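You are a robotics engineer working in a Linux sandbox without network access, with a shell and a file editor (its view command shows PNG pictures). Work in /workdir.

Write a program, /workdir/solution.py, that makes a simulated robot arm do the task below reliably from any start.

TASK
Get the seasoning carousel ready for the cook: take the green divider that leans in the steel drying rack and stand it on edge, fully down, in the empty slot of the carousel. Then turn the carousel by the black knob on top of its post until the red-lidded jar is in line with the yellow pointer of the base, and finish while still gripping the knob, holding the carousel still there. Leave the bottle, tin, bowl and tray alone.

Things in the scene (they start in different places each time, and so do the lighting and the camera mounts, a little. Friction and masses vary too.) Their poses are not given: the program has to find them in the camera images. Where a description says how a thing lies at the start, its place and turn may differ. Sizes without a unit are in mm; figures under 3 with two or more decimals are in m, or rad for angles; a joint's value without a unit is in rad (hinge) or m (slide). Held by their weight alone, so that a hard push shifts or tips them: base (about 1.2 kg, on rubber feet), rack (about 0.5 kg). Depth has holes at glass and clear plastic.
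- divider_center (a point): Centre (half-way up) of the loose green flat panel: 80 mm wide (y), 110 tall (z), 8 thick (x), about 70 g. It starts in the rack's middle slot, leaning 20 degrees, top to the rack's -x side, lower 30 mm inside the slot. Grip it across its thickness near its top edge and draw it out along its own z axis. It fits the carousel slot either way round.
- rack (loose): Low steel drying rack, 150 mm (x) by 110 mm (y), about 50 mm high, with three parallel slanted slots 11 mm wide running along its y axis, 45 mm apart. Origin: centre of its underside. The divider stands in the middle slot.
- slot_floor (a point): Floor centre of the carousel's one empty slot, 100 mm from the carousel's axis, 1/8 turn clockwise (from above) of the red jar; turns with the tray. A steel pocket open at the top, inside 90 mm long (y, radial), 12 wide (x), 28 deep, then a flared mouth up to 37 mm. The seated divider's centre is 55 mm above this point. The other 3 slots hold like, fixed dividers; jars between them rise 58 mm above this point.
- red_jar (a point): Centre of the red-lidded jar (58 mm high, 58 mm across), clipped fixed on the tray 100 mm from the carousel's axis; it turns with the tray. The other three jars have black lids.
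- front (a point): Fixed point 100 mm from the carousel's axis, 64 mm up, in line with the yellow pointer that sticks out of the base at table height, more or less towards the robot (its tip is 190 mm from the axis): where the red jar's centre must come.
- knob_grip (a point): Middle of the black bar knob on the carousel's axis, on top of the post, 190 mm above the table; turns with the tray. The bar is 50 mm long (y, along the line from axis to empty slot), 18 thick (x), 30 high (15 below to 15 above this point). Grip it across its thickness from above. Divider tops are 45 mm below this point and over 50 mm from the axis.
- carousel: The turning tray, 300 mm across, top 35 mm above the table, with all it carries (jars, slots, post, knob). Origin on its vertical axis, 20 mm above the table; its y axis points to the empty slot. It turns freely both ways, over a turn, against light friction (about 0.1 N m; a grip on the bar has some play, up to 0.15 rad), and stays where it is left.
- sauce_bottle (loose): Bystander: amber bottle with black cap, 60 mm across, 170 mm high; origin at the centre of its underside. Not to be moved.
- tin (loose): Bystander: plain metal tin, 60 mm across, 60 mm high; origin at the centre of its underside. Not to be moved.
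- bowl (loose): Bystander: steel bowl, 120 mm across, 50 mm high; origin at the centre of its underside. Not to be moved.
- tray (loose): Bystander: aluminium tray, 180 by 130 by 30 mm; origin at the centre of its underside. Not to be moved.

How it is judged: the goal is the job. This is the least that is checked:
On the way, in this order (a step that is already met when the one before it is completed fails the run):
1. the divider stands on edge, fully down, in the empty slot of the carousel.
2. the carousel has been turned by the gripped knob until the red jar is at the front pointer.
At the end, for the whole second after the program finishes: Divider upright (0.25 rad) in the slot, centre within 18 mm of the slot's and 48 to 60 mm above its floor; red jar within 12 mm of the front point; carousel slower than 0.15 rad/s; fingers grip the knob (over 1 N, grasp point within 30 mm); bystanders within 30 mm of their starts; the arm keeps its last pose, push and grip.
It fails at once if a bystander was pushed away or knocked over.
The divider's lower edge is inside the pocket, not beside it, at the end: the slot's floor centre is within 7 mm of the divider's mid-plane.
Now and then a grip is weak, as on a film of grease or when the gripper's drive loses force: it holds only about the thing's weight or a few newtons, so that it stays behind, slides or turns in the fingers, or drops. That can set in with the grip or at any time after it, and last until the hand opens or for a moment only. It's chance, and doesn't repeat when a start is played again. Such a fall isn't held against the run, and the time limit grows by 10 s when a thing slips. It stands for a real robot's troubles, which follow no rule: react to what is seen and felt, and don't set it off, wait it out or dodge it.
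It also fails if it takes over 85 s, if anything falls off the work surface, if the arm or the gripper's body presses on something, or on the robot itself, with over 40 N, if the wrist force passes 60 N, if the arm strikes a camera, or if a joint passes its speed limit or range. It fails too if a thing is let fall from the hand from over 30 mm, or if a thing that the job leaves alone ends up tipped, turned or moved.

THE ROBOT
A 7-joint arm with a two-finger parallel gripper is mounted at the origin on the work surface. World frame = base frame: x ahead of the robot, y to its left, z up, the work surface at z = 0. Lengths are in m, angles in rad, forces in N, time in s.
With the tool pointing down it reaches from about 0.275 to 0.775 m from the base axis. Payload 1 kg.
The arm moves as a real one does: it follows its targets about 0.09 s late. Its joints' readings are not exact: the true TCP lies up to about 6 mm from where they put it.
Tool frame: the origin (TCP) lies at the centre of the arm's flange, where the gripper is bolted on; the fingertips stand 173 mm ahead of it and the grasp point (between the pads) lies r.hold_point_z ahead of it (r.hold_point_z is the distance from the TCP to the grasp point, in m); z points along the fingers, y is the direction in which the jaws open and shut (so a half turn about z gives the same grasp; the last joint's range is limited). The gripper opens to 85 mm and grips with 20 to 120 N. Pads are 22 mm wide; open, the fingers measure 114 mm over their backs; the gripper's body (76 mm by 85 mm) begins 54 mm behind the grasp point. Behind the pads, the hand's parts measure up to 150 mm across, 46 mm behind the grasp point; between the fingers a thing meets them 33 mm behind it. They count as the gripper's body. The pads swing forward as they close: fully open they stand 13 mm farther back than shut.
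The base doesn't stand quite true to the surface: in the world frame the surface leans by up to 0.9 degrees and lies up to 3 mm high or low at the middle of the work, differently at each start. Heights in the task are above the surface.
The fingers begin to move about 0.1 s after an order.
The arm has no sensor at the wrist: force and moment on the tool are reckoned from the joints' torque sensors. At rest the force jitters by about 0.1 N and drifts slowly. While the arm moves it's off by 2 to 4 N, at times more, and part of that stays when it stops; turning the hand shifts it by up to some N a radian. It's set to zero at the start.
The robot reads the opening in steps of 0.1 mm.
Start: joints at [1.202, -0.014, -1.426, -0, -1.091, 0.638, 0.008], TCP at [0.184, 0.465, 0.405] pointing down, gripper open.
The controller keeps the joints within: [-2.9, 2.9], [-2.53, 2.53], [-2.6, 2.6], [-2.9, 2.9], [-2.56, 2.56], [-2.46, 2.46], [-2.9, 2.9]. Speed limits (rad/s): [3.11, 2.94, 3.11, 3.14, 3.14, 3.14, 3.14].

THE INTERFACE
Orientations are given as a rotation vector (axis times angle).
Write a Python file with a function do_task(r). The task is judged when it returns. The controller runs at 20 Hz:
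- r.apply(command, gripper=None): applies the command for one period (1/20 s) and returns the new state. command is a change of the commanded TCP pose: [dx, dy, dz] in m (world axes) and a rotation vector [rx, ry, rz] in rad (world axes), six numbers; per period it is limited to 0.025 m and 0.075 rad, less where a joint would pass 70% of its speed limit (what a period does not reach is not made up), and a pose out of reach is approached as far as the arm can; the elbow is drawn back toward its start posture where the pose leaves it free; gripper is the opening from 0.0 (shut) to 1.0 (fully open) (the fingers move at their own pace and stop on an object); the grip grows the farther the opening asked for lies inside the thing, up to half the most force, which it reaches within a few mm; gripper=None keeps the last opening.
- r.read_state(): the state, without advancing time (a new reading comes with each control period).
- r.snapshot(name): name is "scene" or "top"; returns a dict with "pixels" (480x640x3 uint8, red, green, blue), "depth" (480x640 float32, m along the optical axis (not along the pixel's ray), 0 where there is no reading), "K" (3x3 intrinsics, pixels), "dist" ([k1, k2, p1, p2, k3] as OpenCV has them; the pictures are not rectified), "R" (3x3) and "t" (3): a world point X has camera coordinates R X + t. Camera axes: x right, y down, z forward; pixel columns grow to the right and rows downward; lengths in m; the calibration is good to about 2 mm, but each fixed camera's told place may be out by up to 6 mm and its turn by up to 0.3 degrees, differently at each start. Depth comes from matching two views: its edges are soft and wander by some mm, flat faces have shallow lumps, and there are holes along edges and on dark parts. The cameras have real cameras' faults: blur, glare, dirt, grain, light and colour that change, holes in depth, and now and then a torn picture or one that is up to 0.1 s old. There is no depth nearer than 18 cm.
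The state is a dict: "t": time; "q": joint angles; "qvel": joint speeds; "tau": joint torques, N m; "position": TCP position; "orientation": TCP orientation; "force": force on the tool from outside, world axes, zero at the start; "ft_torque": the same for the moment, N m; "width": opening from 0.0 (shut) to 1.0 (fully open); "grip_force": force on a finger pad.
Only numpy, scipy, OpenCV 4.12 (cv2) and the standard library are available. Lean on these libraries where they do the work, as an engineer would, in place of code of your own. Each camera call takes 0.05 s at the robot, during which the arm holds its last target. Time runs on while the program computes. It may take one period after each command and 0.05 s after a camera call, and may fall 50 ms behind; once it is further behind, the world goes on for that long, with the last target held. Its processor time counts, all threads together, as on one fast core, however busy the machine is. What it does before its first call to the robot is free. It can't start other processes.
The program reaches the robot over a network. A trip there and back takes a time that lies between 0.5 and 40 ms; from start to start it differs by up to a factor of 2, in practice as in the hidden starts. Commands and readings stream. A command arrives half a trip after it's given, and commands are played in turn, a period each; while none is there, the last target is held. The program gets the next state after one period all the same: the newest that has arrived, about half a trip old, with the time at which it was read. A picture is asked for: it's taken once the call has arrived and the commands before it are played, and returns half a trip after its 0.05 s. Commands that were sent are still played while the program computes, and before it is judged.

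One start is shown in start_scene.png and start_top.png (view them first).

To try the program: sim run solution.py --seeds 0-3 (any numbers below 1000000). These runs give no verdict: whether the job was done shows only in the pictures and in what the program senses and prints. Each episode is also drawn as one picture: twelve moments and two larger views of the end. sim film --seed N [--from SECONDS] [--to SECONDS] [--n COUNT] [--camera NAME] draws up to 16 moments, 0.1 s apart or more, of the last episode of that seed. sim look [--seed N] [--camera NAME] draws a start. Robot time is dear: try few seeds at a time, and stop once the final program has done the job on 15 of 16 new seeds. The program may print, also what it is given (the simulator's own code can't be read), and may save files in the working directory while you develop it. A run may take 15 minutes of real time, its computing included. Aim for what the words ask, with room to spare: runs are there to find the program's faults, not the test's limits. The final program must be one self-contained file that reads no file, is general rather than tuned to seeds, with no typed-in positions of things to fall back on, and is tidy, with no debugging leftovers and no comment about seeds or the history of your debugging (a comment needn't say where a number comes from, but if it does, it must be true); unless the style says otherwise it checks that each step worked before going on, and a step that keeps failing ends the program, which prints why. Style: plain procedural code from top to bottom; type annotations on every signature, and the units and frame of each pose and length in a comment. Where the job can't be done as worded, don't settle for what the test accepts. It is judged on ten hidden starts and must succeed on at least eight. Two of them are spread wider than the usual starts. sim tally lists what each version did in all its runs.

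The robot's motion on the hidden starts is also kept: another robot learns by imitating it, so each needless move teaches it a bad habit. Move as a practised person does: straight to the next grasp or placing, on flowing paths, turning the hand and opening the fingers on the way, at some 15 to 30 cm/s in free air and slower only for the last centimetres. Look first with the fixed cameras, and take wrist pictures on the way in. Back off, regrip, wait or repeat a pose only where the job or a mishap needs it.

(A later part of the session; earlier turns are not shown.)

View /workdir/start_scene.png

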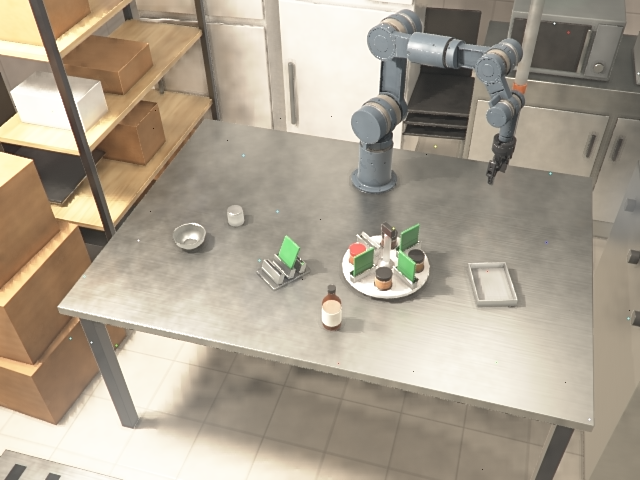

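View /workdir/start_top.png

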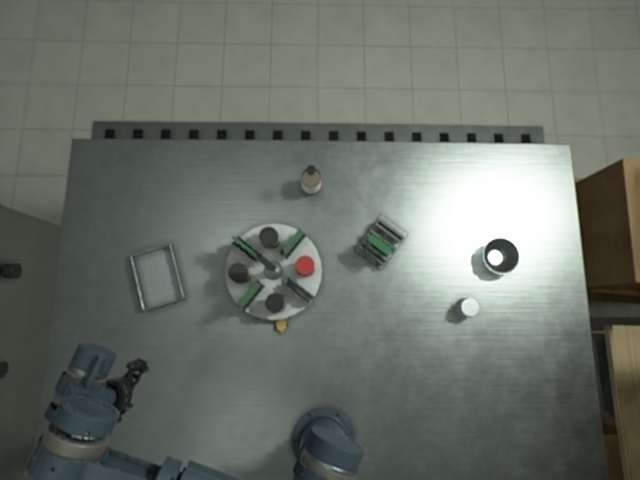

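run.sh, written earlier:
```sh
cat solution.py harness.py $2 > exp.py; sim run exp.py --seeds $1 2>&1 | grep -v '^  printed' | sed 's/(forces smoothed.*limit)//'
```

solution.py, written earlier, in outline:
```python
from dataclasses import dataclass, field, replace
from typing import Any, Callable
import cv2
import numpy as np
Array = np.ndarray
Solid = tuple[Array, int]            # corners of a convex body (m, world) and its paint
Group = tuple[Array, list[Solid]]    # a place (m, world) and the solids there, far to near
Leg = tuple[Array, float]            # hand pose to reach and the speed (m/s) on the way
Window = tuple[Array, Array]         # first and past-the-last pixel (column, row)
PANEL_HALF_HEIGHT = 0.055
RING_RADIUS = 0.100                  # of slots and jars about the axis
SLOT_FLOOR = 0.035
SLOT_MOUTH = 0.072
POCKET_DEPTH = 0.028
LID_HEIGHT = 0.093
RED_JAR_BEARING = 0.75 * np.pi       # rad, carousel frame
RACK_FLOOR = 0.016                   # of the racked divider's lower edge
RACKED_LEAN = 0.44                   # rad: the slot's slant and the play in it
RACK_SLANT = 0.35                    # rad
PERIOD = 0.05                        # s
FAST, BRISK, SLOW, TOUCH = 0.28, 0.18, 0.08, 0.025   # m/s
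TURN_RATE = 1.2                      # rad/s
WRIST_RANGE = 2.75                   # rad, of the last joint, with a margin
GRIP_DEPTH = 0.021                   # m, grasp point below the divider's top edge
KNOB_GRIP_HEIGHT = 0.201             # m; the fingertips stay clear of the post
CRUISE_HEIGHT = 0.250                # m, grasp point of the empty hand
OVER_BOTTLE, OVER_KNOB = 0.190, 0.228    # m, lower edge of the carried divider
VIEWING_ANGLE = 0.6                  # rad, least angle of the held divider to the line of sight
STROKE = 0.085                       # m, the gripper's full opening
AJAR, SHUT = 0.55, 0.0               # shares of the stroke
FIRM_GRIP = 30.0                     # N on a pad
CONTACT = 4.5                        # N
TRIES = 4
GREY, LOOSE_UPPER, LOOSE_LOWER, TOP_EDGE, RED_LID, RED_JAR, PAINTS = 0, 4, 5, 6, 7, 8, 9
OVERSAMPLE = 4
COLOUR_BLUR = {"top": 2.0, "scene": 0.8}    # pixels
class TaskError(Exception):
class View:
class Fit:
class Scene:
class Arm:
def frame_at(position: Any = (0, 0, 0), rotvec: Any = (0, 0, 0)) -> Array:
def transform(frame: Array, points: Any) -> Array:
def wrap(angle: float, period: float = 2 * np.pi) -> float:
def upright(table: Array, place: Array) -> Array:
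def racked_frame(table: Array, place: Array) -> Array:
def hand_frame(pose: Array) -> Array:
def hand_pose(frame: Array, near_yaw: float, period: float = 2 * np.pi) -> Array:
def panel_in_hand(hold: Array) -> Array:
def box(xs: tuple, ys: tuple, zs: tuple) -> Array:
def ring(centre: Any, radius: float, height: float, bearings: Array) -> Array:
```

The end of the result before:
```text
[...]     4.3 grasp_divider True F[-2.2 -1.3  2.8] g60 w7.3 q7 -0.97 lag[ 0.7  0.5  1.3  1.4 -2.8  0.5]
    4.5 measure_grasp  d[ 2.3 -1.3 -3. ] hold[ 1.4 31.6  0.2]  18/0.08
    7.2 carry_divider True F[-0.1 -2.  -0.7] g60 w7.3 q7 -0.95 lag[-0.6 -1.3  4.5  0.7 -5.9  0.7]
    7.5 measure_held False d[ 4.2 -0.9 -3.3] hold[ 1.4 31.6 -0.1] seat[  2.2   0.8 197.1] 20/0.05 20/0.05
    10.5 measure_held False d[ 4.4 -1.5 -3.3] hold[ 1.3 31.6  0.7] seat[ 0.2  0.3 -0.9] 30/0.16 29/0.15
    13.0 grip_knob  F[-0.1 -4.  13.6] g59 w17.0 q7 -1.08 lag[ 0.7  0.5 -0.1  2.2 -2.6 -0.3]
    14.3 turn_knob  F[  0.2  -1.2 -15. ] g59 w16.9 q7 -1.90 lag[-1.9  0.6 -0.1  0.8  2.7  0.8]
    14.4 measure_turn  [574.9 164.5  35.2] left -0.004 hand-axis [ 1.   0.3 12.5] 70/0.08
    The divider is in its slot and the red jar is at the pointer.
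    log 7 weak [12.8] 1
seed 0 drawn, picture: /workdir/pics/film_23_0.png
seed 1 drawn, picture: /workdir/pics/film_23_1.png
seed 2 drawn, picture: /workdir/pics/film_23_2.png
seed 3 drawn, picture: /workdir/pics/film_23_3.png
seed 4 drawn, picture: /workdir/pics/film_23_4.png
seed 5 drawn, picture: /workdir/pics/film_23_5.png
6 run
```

```bash
cd /workdir; python3 - <<'E'
import pickle,numpy as np,cv2
np.set_printoptions(precision=2,suppress=True,linewidth=200)
for i,a,b,k in((6,7.8,8.95,1),(6,10,10.9,1),(8,8.1,9.1,1),(8,10.2,11.1,1),(8,12.1,12.9,1),(8,16.1,17,1)):
  print()
  for s in pickle.load(open(f'data/h{i}.pkl','rb'))['log'][::k]:
    if a<s['t']<b: print('%.2f'%s['t'],s['position']*1e3,s['force'],s['ft_torque'],'%.0f %.1f'%(s['grip_force'],s['width']*85))
import solution as S
rows=[]
for i in(6,8):
  H=pickle.load(open(f'data/h{i}.pkl','rb'));ims=[]
  for name,n,(off,hold,tg,a) in H['calls'][1:5]:
    v=S.make_view([p[2] for p in H['pics'][n:n+3]],'scene',a[0]['scene_shift']); print(a[0]['carousel'])
    uv=S.project(v,(S.upright(a[0]['table'],a[0]['carousel'])@S.SEAT)[None,:3,3])[0].round()
    ims.append(cv2.resize(cv2.getRectSubPix(v.rgb[...,::-1].astype(np.uint8),(61,61),tuple(uv)),None,fx=8,fy=8,interpolation=cv2.INTER_CUBIC))
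  rows.append(np.hstack(ims))
cv2.imwrite('a.png',np.vstack(rows))
E
```

View /workdir/a.png

```text

7.85 [ 640.6  -120.13  321.45] [-2.07 -0.98 -0.58] [ 0.04 -0.08 -0.12] 61 7.3
7.90 [ 640.79 -119.85  320.4 ] [-2.11 -1.95 -0.69] [ 0.08 -0.08 -0.08] 61 7.3
7.95 [ 640.89 -119.65  319.31] [-2.   -2.38  0.29] [ 0.04 -0.05 -0.07] 61 7.3
8.00 [ 640.94 -119.49  318.11] [-1.16 -2.49  0.38] [ 0.03 -0.04 -0.02] 61 7.3
8.05 [ 640.92 -119.36  316.75] [-0.67 -1.19  0.64] [-0.04  0.02 -0.02] 61 7.3
8.10 [ 640.9  -119.26  315.31] [-1.26 -1.54  1.42] [-0.07  0.   -0.05] 61 7.3
8.15 [ 640.84 -119.21  313.84] [-1.61 -1.67  1.12] [-0.06 -0.01 -0.06] 61 7.3
8.20 [ 640.81 -119.15  312.4 ] [-1.36 -1.15  0.38] [-0.02 -0.01 -0.07] 61 7.3
8.25 [ 640.8  -119.11  311.03] [-2.18 -0.97  0.62] [-0.05 -0.04 -0.12] 61 7.3
8.30 [ 640.8  -119.09  309.71] [-1.95 -0.78  0.08] [-0.02 -0.05 -0.11] 61 7.3
8.35 [ 640.8  -119.06  308.42] [-1.7  -1.38  0.25] [-0.01 -0.04 -0.08] 61 7.3
8.40 [ 640.89 -119.07  307.53] [-3.53 -1.19 16.19] [ 0.09  0.46 -0.06] 63 7.3
8.45 [ 640.93 -119.09  307.41] [-4.09 -1.22 18.02] [ 0.15  0.72 -0.01] 64 7.3
8.77 [ 640.94 -119.06  307.42] [-4.14 -1.33 17.9 ] [0.15 0.72 0.01] 64 7.3
8.82 [ 640.94 -119.06  307.42] [-3.97 -1.32 17.95] [ 0.14  0.71 -0.  ] 64 7.3
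8.87 [ 640.94 -119.06  307.43] [-4.   -1.24 18.05] [ 0.14  0.71 -0.  ] 64 7.3
8.92 [ 640.94 -119.08  307.44] [-4.15 -1.38 17.54] [ 0.15  0.73 -0.  ] 64 7.3

10.02 [ 635.36 -117.72  320.24] [-2.13 -2.15 -0.48] [ 0.07 -0.07 -0.09] 61 7.3
10.07 [ 635.46 -117.75  319.12] [-1.66 -1.68 -0.46] [ 0.05 -0.05 -0.06] 61 7.3
10.12 [ 635.7  -117.79  317.67] [-0.81 -2.22 -1.37] [ 0.14 -0.06 -0.  ] 61 7.3
10.17 [ 635.86 -117.82  315.91] [-1.19 -2.07 -1.07] [ 0.12 -0.07 -0.02] 61 7.3
10.22 [ 635.95 -117.85  314.05] [-1.07 -2.03 -0.51] [ 0.07 -0.04 -0.01] 61 7.3
10.27 [ 636.02 -117.84  312.23] [-1.2  -2.08 -1.4 ] [ 0.12 -0.05 -0.03] 61 7.3
10.32 [ 636.06 -117.86  310.53] [-0.71 -2.02 -1.  ] [ 0.09 -0.02  0.02] 61 7.3
10.37 [ 636.11 -117.87  309.01] [-1.33 -2.28 -0.76] [ 0.1  -0.05 -0.03] 61 7.3
10.42 [ 636.17 -117.88  307.63] [-2.39 -1.89  8.13] [ 0.1   0.1  -0.01] 62 7.3
10.47 [ 636.27 -117.9   307.27] [-4.54 -1.78 15.55] [ 0.23  0.55 -0.02] 64 7.3
10.78 [ 636.28 -117.89  307.28] [-4.47 -1.64 15.15] [ 0.24  0.54 -0.01] 64 7.3
10.82 [ 636.27 -117.91  307.27] [-4.43 -1.71 15.08] [ 0.24  0.53 -0.02] 64 7.3
10.88 [ 636.28 -117.91  307.28] [-4.51 -1.83 15.07] [ 0.23  0.54 -0.03] 64 7.3

8.11 [ 645.74 -202.67  314.32] [ 1.13  3.75 -0.44] [ 0.56 -0.16 -0.08] 59 7.3
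8.16 [ 645.84 -202.68  312.97] [ 2.09  4.29 -0.76] [ 0.66 -0.32 -0.06] 59 7.3
8.21 [ 645.93 -202.72  311.82] [ 2.55  4.78 -0.33] [ 0.72 -0.36 -0.06] 59 7.3
8.26 [ 645.97 -202.73  310.63] [2.39 5.1  0.19] [ 0.74 -0.32 -0.06] 59 7.3
8.31 [ 645.98 -202.72  309.36] [1.63 4.63 0.74] [ 0.64 -0.2  -0.1 ] 59 7.3
8.36 [ 645.94 -202.72  308.02] [1.81 4.6  0.27] [ 0.64 -0.25 -0.08] 59 7.3
8.41 [ 645.89 -202.7   306.59] [2.26 4.74 0.14] [ 0.68 -0.34 -0.06] 59 7.3
8.46 [ 645.83 -202.69  305.15] [ 1.19  4.47 -0.3 ] [ 0.69 -0.18 -0.11] 59 7.3
8.51 [ 645.79 -202.69  303.77] [ 2.12  4.47 -0.25] [ 0.65 -0.31 -0.07] 59 7.3
8.56 [ 645.77 -202.66  302.44] [2.31 4.59 2.78] [ 0.72 -0.31 -0.04] 59 7.3
8.61 [ 645.95 -202.73  302.01] [ 1.    4.42 16.42] [ 0.57  0.43 -0.12] 61 7.3
8.66 [ 646.   -202.74  301.96] [-0.13  4.22 18.38] [ 0.53  0.72 -0.13] 61 7.3
9.02 [ 646.   -202.74  301.96] [-0.29  4.18 18.23] [ 0.53  0.72 -0.13] 61 7.3
9.07 [ 646.   -202.75  301.95] [-0.25  4.15 18.2 ] [ 0.51  0.74 -0.13] 61 7.3

10.22 [ 640.24 -202.18  314.08] [1.66 3.81 0.6 ] [ 0.51 -0.21 -0.06] 59 7.3
10.27 [ 640.12 -202.18  313.12] [0.88 3.16 0.64] [ 0.41 -0.11 -0.07] 59 7.3
10.32 [ 640.04 -202.2   312.21] [0.79 3.03 1.01] [ 0.39 -0.08 -0.05] 59 7.3
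10.37 [ 640.17 -202.26  311.01] [0.48 2.84 1.31] [ 0.35 -0.01 -0.08] 59 7.3
10.42 [ 640.36 -202.35  309.46] [-0.04  2.43  1.3 ] [ 0.25  0.07 -0.08] 59 7.3
10.47 [ 640.45 -202.39  307.61] [0.43 2.61 2.6 ] [ 0.24  0.04 -0.08] 59 7.3
10.52 [ 640.49 -202.42  305.73] [0.14 3.46 1.98] [ 0.4   0.08 -0.12] 59 7.3
10.57 [ 640.52 -202.43  303.94] [1.1  3.91 1.12] [ 0.49 -0.08 -0.09] 59 7.3
10.62 [ 640.6  -202.46  302.36] [ 2.17  5.16 11.04] [ 0.65 -0.04 -0.14] 60 7.3
10.67 [ 640.94 -202.56  302.  ] [ 0.53  5.4  16.2 ] [ 0.79  0.68 -0.19] 61 7.3
11.02 [ 640.95 -202.57  302.04] [ 0.03  4.64 15.81] [ 0.55  0.69 -0.15] 61 7.3
11.07 [ 640.96 -202.56  302.03] [ 0.05  4.62 15.89] [ 0.54  0.68 -0.15] 61 7.3

12.12 [ 650.55 -199.53  318.73] [ 2.49  3.36 -0.97] [ 0.54 -0.42 -0.  ] 59 7.3
12.17 [ 650.75 -199.55  317.67] [ 2.21  4.19 -0.31] [ 0.65 -0.32 -0.06] 59 7.3
12.22 [ 650.67 -199.5   315.8 ] [ 2.45  4.46 -0.17] [ 0.66 -0.35 -0.03] 59 7.3
12.27 [ 650.42 -199.4   313.58] [ 2.25  3.8  -0.47] [ 0.56 -0.33 -0.02] 59 7.3
12.32 [ 650.2  -199.33  311.47] [2.58 3.3  0.9 ] [ 0.4  -0.35  0.  ] 59 7.3
12.37 [ 650.06 -199.28  309.61] [2.43 4.19 1.89] [ 0.51 -0.28 -0.04] 59 7.3
12.42 [ 650.01 -199.27  308.05] [1.93 4.61 1.  ] [ 0.63 -0.25 -0.08] 59 7.3
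12.47 [ 650.02 -199.26  306.71] [1.97 3.99 0.37] [ 0.55 -0.28 -0.05] 59 7.3
12.52 [ 650.03 -199.28  305.5 ] [2.44 4.37 0.34] [ 0.6  -0.36 -0.05] 59 7.3
12.57 [ 650.04 -199.27  304.29] [1.2  3.91 0.31] [ 0.56 -0.15 -0.08] 59 7.3
12.62 [ 650.03 -199.28  303.05] [1.42 4.45 0.97] [ 0.61 -0.16 -0.09] 59 7.3
12.67 [ 650.02 -199.29  301.8 ] [1.48 4.16 1.42] [ 0.53 -0.14 -0.09] 59 7.3
12.72 [ 650.   -199.27  300.52] [1.1  3.46 1.38] [ 0.43 -0.1  -0.07] 59 7.3
12.77 [ 649.98 -199.26  299.21] [1.94 3.11 1.33] [ 0.37 -0.23  0.  ] 59 7.3
12.82 [ 649.96 -199.24  297.92] [1.63 2.9  0.9 ] [ 0.37 -0.19 -0.02] 59 7.3
12.87 [ 649.95 -199.24  296.65] [0.79 3.   0.15] [ 0.43 -0.09 -0.08] 59 7.3

16.15 [ 548.48 -230.27  359.33] [1.04 3.34 0.95] [ 0.48 -0.14 -0.07] 0 32.4
16.20 [ 548.51 -230.28  359.34] [0.89 3.42 0.37] [ 0.51 -0.14 -0.07] 0 29.5
16.25 [ 548.51 -230.32  359.32] [0.6  3.24 0.36] [ 0.48 -0.1  -0.08] 0 26.8
16.30 [ 548.46 -230.3   359.14] [0.6  2.82 0.2 ] [ 0.44 -0.08 -0.07] 0 24.4
16.35 [ 548.37 -230.3   358.91] [0.73 2.61 0.57] [ 0.39 -0.08 -0.06] 0 22.0
16.40 [ 548.22 -230.23  358.66] [0.85 3.65 2.01] [ 0.59 -0.08 -0.09] 1 19.5
16.45 [ 548.05 -230.06  358.71] [ 2.38 13.19 12.98] [ 2.46 -0.2  -0.35] 28 17.5
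16.50 [ 548.07 -230.05  358.76] [ 2.6  13.19 23.2 ] [ 2.61 -0.16  0.12] 60 17.0
16.55 [ 548.07 -230.06  358.76] [ 2.46 13.34 20.48] [ 2.64 -0.19 -0.04] 59 17.0
16.60 [ 548.06 -230.06  358.76] [ 2.57 13.45 20.87] [ 2.66 -0.21 -0.03] 59 17.0
16.65 [ 548.08 -230.02  358.77] [ 2.13 12.3  20.68] [ 2.45 -0.12 -0.03] 59 17.0
16.70 [ 548.1  -229.91  358.78] [ 1.93  8.04 20.87] [ 1.66 -0.09 -0.04] 59 17.0
16.75 [ 548.08 -229.83  358.79] [ 2.56  4.69 13.61] [ 1.04 -0.24 -0.04] 59 17.0
16.80 [ 548.08 -229.79  358.82] [ 3.99  2.81 10.46] [ 0.69 -0.52 -0.23] 58 17.0
16.85 [ 548.09 -229.82  358.83] [4.   0.54 9.61] [ 0.33 -0.54 -0.22] 58 17.0
16.90 [ 548.1  -229.87  358.83] [ 4.93 -1.27  8.07] [ 0.04 -0.73 -0.31] 58 17.0
16.95 [ 548.1  -229.96  358.83] [ 7.81 -3.29  7.18] [-0.37 -1.24 -0.31] 58 17.0
[ 0.55 -0.09 -1.85]
[ 0.55 -0.09 -1.85]
[ 0.55 -0.09 -1.85]
[ 0.55 -0.09 -1.85]
[ 0.55 -0.23 -1.28]
[ 0.55 -0.23 -1.27]
[ 0.55 -0.23 -1.27]
[ 0.55 -0.23 -1.28]
```

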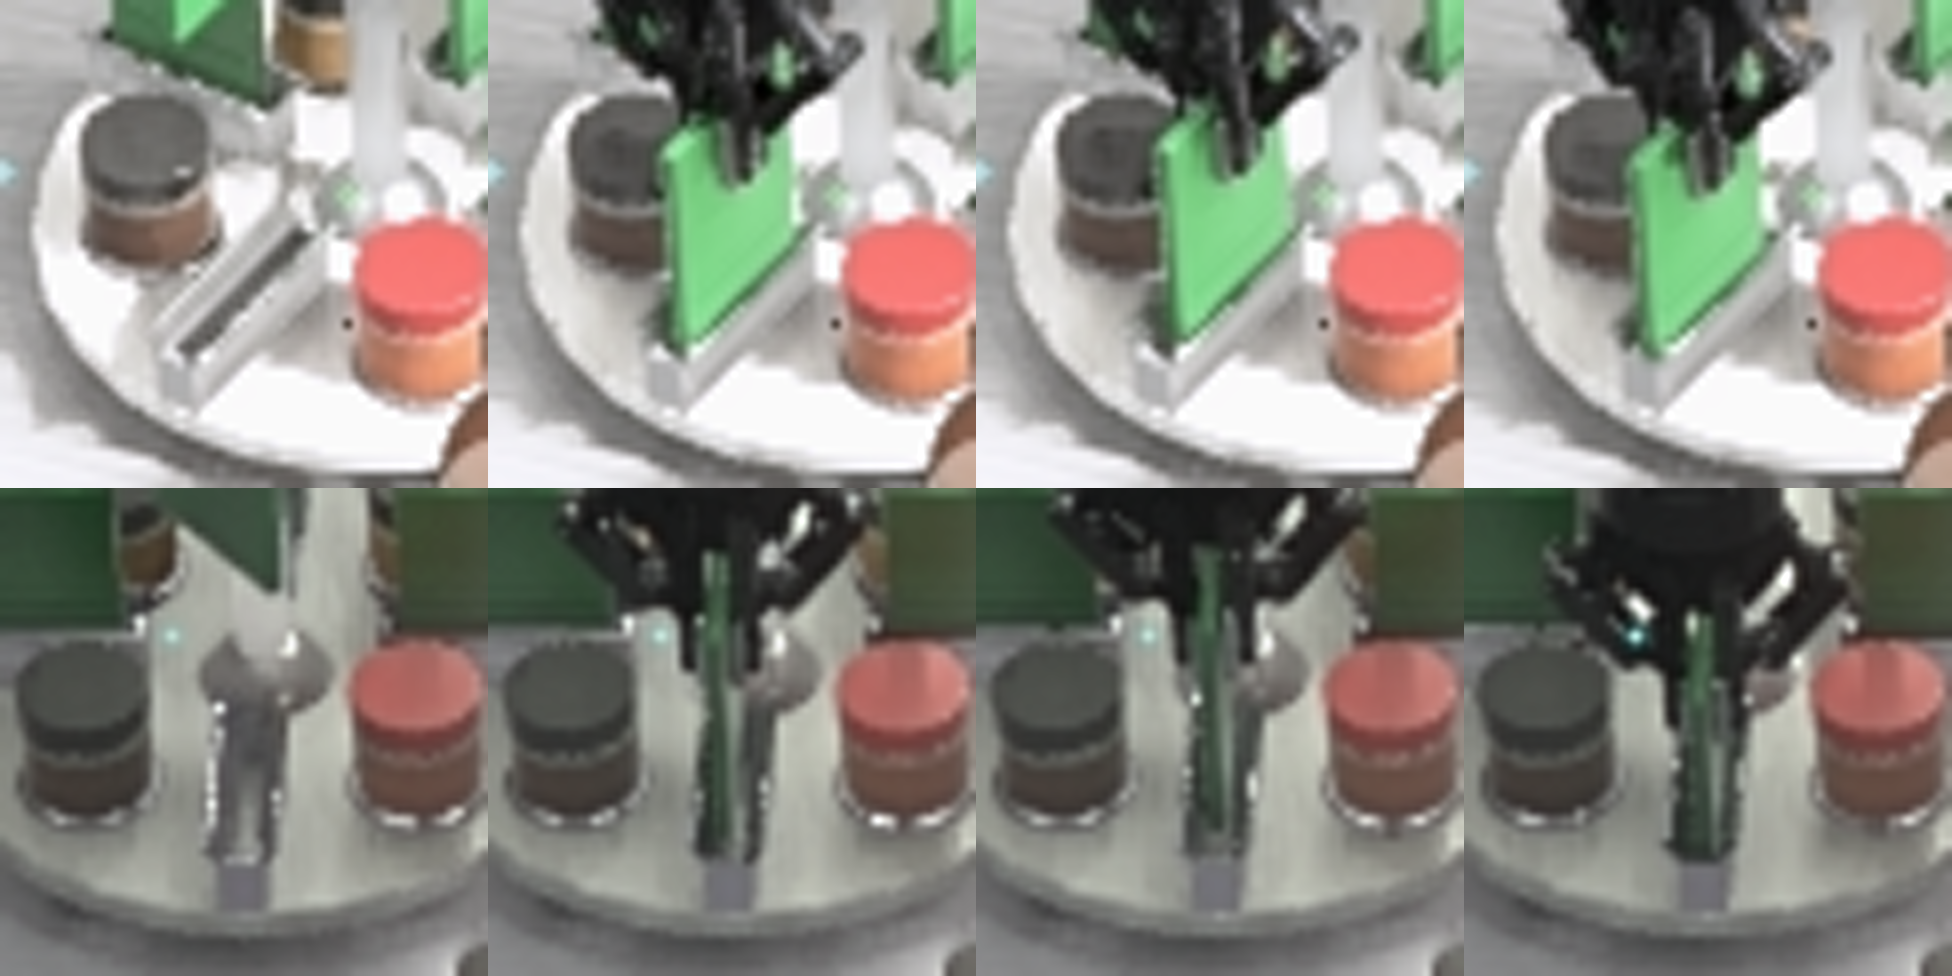

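```bash
cd /workdir; cat > x1.py <<'E'

def insert_divider(arm,scene):
    pause(arm,2); measure_held(arm,scene,.003)
    C=upright(scene.table,scene.carousel); c0=scene.carousel.copy(); d0=arm.offset.copy()
    for k,off in enumerate((0,1.5,3,5,7,6,5,3,1,-1,-3,-5,-4,-3)):
        arm.offset=d0-C[:3,0]*off*1e-3
        if k: 
            up=aimed_pose(arm); a=over_slot(arm,scene,SLOT_MOUTH+.008,arm.target[5]); up[2]=a[2]
            move(arm,[(up,.15),(a,SLOW)])
        a=over_slot(arm,scene,SLOT_MOUTH+.008,arm.target[5]); b=over_slot(arm,scene,SLOT_FLOOR+.02,arm.target[5])
        if not k: move(arm,[(a,.2)])
        tr=[]
        def st():
            e=seat_error(arm,scene)*1e3; tr.append((e[2],e[0]+off,arm.state['force'][2],arm.state['ft_torque']@C[:3,1]/.25)); return arm.state['force'][2]>6
        move(arm,[(b,.025)],stop=st); tr=np.array(tr)
        print('OFF',off,'stop z %.1f x %.1f F %.1f'%tuple(tr[-1,:3])); print('   z',tr[8:,0]);print('   Fz',tr[8:,2]);print('   Ft',tr[8:,3])
    raise TaskError('x')
E
sh run.sh 2 x1.py
```

```text
seed 2: ran (33.58 s, 0.38 s of it while the program computed)
  peaks : {'wrist_N': 23.03, 'joint_speed': 0.24}
    0.3 survey  [ 547.2  -91.4 -106.2] left 2.31 71/0.04 37/0.04
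    3.6 grasp_divider True F[ 0.3 -3.4  0.3] g61 w7.3 q7 -0.41 lag[ 0.6  0.2  0.7  1.2 -2.2  0.9]
    3.8 measure_grasp  d[ 0.4 -2.5  2.9] hold[ 1.  37.6  0.1]  7/0.02
    6.4 carry_divider True F[-1.4 -1.8 -1.2] g61 w7.3 q7 0.09 lag[-0.5  1.9  5.5 -2.7 -8.   7.7]
    6.6 measure_held False d[ 0.5 -3.1  3.4] hold[ 1.  37.6  1. ] seat[ -1.    0.7 198.7] 12/0.04 12/0.04
    OFF 0 stop z 26.2 x -0.3 F 16.6
       z [43.5 41.9 40.1 38.3 36.7 35.3 34.1 32.9 31.7 30.5 29.2 28.  26.7 26.2]
       Fz [-0.2  0.3  0.3  0.5 -0.1 -0.8  0.1  0.2 -0.5 -0.9  0.   0.5  0.4 16.6]
       Ft [ 0.2  0.1  0.  -0.1  0.1  0.4  0.1  0.1  0.4  0.5  0.3 -0.1  0.3  0.1]
    OFF 1.5 stop z 20.7 x 1.6 F -0.3
       z [44.4 43.8 42.7 41.2 39.7 38.4 37.3 36.3 35.  33.4 31.5 29.6 27.7 26.  24.5 23.2 22.2 21.4 20.9 20.7]
       Fz [-0.7 -1.5 -1.3 -1.  -0.4 -1.4 -0.9 -0.5 -0.3 -1.1 -0.2 -0.7 -0.2  0.6 -0.1  0.2 -0.2 -0.6 -0.6 -0.3]
       Ft [ 0.3  0.5  0.6  0.4  0.2  0.5  0.3  0.4  0.3  0.5  0.3  0.5  0.2 -0.3 -0.1  0.   0.2  0.3  0.4  0.3]
    OFF 3 stop z 20.6 x 3.3 F 0.6
       z [44.6 43.3 41.9 40.4 39.2 38.2 37.3 36.2 34.7 32.9 30.9 29.1 27.4 25.8 24.4 23.2 22.2 21.4 20.9 20.6]
       Fz [-1.8 -1.9 -2.2 -1.5 -1.  -0.6 -0.3  0.4 -0.   0.1 -0.2 -0.3  0.2  0.8  0.8  0.6  0.7  0.9  0.9  0.6]
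       Ft [ 0.7  0.8  0.7  0.4  0.3  0.2  0.3 -0.   0.2  0.1  0.2  0.3  0.1  0.1  0.  -0.1  0.  -0.1  0.   0. ]
    OFF 5 stop z 26.4 x 5.1 F 21.7
       z [44.6 43.3 41.7 40.3 39.1 38.2 37.3 36.2 34.7 32.9 31.  29.1 27.4 26.4]
       Fz [-2.1 -1.6 -1.2 -0.5 -0.5 -1.3 -0.2  0.4  0.1 -0.1  0.1  0.8  0.8 21.7]
       Ft [ 0.7  0.4  0.1  0.  -0.1  0.4 -0.1 -0.  -0.   0.1 -0.  -0.4 -0.4  0.9]
    OFF 7 stop z 26.6 x 7.2 F 8.9
       z [44.4 43.7 42.4 40.9 39.4 38.2 37.1 36.2 35.1 33.5 31.7 29.7 28.1 26.6]
       Fz [-0.7 -0.7 -0.5  0.5  1.   1.6  2.2  2.3  1.9  2.   1.3  1.4  2.3  8.9]
       Ft [ 0.2  0.1 -0.1 -0.4 -0.6 -0.7 -0.7 -0.7 -0.6 -0.6 -0.2  1.5  2.4  0.5]
    OFF 6 stop z 20.7 x 5.9 F 2.2
       z [44.4 43.7 42.3 40.8 39.3 38.1 37.1 36.2 35.1 33.5 31.7 29.8 27.9 26.1 24.6 23.3 22.2 21.5 20.9 20.7]
       Fz [-3.1 -3.4 -2.2 -1.5 -1.1 -0.8 -0.4  0.4  0.4  0.1 -0.2  0.5  0.6  1.3  0.9  1.6  2.2  2.4  2.2  2.2]
       Ft [ 1.1  1.3  0.7  0.6  0.5  0.3  0.3  0.   0.1  0.2  0.2 -0.1  0.  -0.3  0.1 -0.1 -0.4 -0.4 -0.4 -0.4]
    OFF 5 stop z 20.6 x 5.0 F -1.4
       z [44.5 43.2 41.7 40.2 39.  38.1 37.2 36.2 34.8 33.  31.1 29.2 27.4 25.9 24.4 23.2 22.2 21.4 20.9 20.6]
       Fz [-1.9 -1.9 -1.1 -0.7 -0.1 -0.4  0.1  0.2  0.  -0.2 -0.6 -1.2 -1.1 -1.4 -1.1 -1.3 -1.7 -1.3 -1.1 -1.4]
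       Ft [0.6 0.5 0.3 0.2 0.  0.1 0.1 0.  0.1 0.2 0.1 0.3 0.3 0.3 0.2 0.3 0.4 0.3 0.4 0.4]
    OFF 3 stop z 26.2 x 3.1 F 15.2
       z [44.5 43.1 41.6 40.2 39.  38.1 37.2 36.2 34.8 33.1 31.2 29.2 27.5 26.2]
       Fz [-1.9 -0.3  0.1 -0.2  0.3  0.9  1.   0.8  0.4  0.1  0.7  0.2  0.5 15.2]
       Ft [ 0.3  0.  -0.2  0.  -0.1 -0.3 -0.3 -0.1  0.   0.3 -0.   0.2  0.1  0.9]
    OFF 1 stop z 26.4 x 0.8 F 14.8
       z [44.4 43.6 42.3 40.7 39.3 38.1 37.1 36.2 35.1 33.5 31.7 29.8 28.  26.4]
       Fz [-0.4 -0.2  0.2  0.7  0.2  0.9  1.4  1.4  1.8  1.5  0.4  1.   1.7 14.8]
       Ft [ 0.4  0.2  0.1 -0.2 -0.1 -0.3 -0.3 -0.1 -0.3 -0.3 -0.1 -0.3 -0.8  0.4]
    OFF -1 stop z 26.4 x -1.1 F 17.2
       z [44.4 43.6 42.3 40.8 39.3 38.1 37.1 36.2 35.1 33.5 31.7 29.8 27.9 26.4]
       Fz [-0.9  0.4  0.2  0.4 -0.6 -0.8  0.  -1.1 -0.9 -1.6 -2.  -0.4  1.1 17.2]
       Ft [ 0.6  0.2  0.2  0.2  0.3  0.3  0.   0.4  0.4  0.6  0.7  0.2 -1.   0.5]
    OFF -3 stop z 26.5 x -3.2 F 13.0
       z [44.4 43.6 42.3 40.7 39.3 38.1 37.1 36.2 35.1 33.6 31.7 29.8 28.  26.5]
       Fz [-2.4 -2.  -0.9 -0.2 -0.3  0.3  1.4  1.7  1.5  1.  -0.   0.   1.7 13. ]
       Ft [ 1.2  1.3  1.   0.6  0.6  0.3 -0.  -0.1 -0.   0.   0.3  0.3 -1.8 -0. ]
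    OFF -5 stop z 26.5 x -4.5 F 12.0
       z [44.4 43.6 42.3 40.7 39.3 38.1 37.1 36.2 35.1 33.6 31.7 29.8 28.  26.5]
       Fz [-1.4 -0.9 -0.5  0.2 -0.  -0.3  0.1  0.1  0.7  1.3  0.6  1.3  4.8 12. ]
       Ft [ 0.6  0.5  0.2  0.1  0.   0.1  0.1  0.2 -0.1 -0.2  0.1 -0.3 -3.3 -1.8]
    OFF -4 stop z 26.2 x -3.9 F 7.3
       z [44.5 43.7 42.3 40.8 39.3 38.1 37.1 36.2 35.1 33.5 31.7 29.8 27.9 26.2]
       Fz [-0.6  0.5  0.3 -0.1 -0.1 -0.3  0.3  0.7  1.6  1.   1.1  0.8 -0.   7.3]
       Ft [ 0.5  0.2  0.3  0.3  0.1  0.1 -0.  -0.1 -0.4 -0.3 -0.2 -0.1  0.  -0.4]
    OFF -3 stop z 26.1 x -3.0 F 6.5
       z [44.5 43.2 41.7 40.2 39.  38.  37.1 36.2 35.  33.4 31.5 29.6 27.7 26.1]
       Fz [-1.5  0.3  0.3 -0.3 -0.3 -0.4  0.3 -0.2  0.1 -0.7 -0.7 -0.4  0.2  6.5]
       Ft [ 0.5  0.  -0.1 -0.  -0.  -0.1 -0.1  0.1  0.   0.3  0.3  0.1 -0.1 -0.1]
    Stopped: x.
    log 9 weak [] 0
seed 2 drawn, picture: /workdir/pics/film_24_2.png
1 run
```

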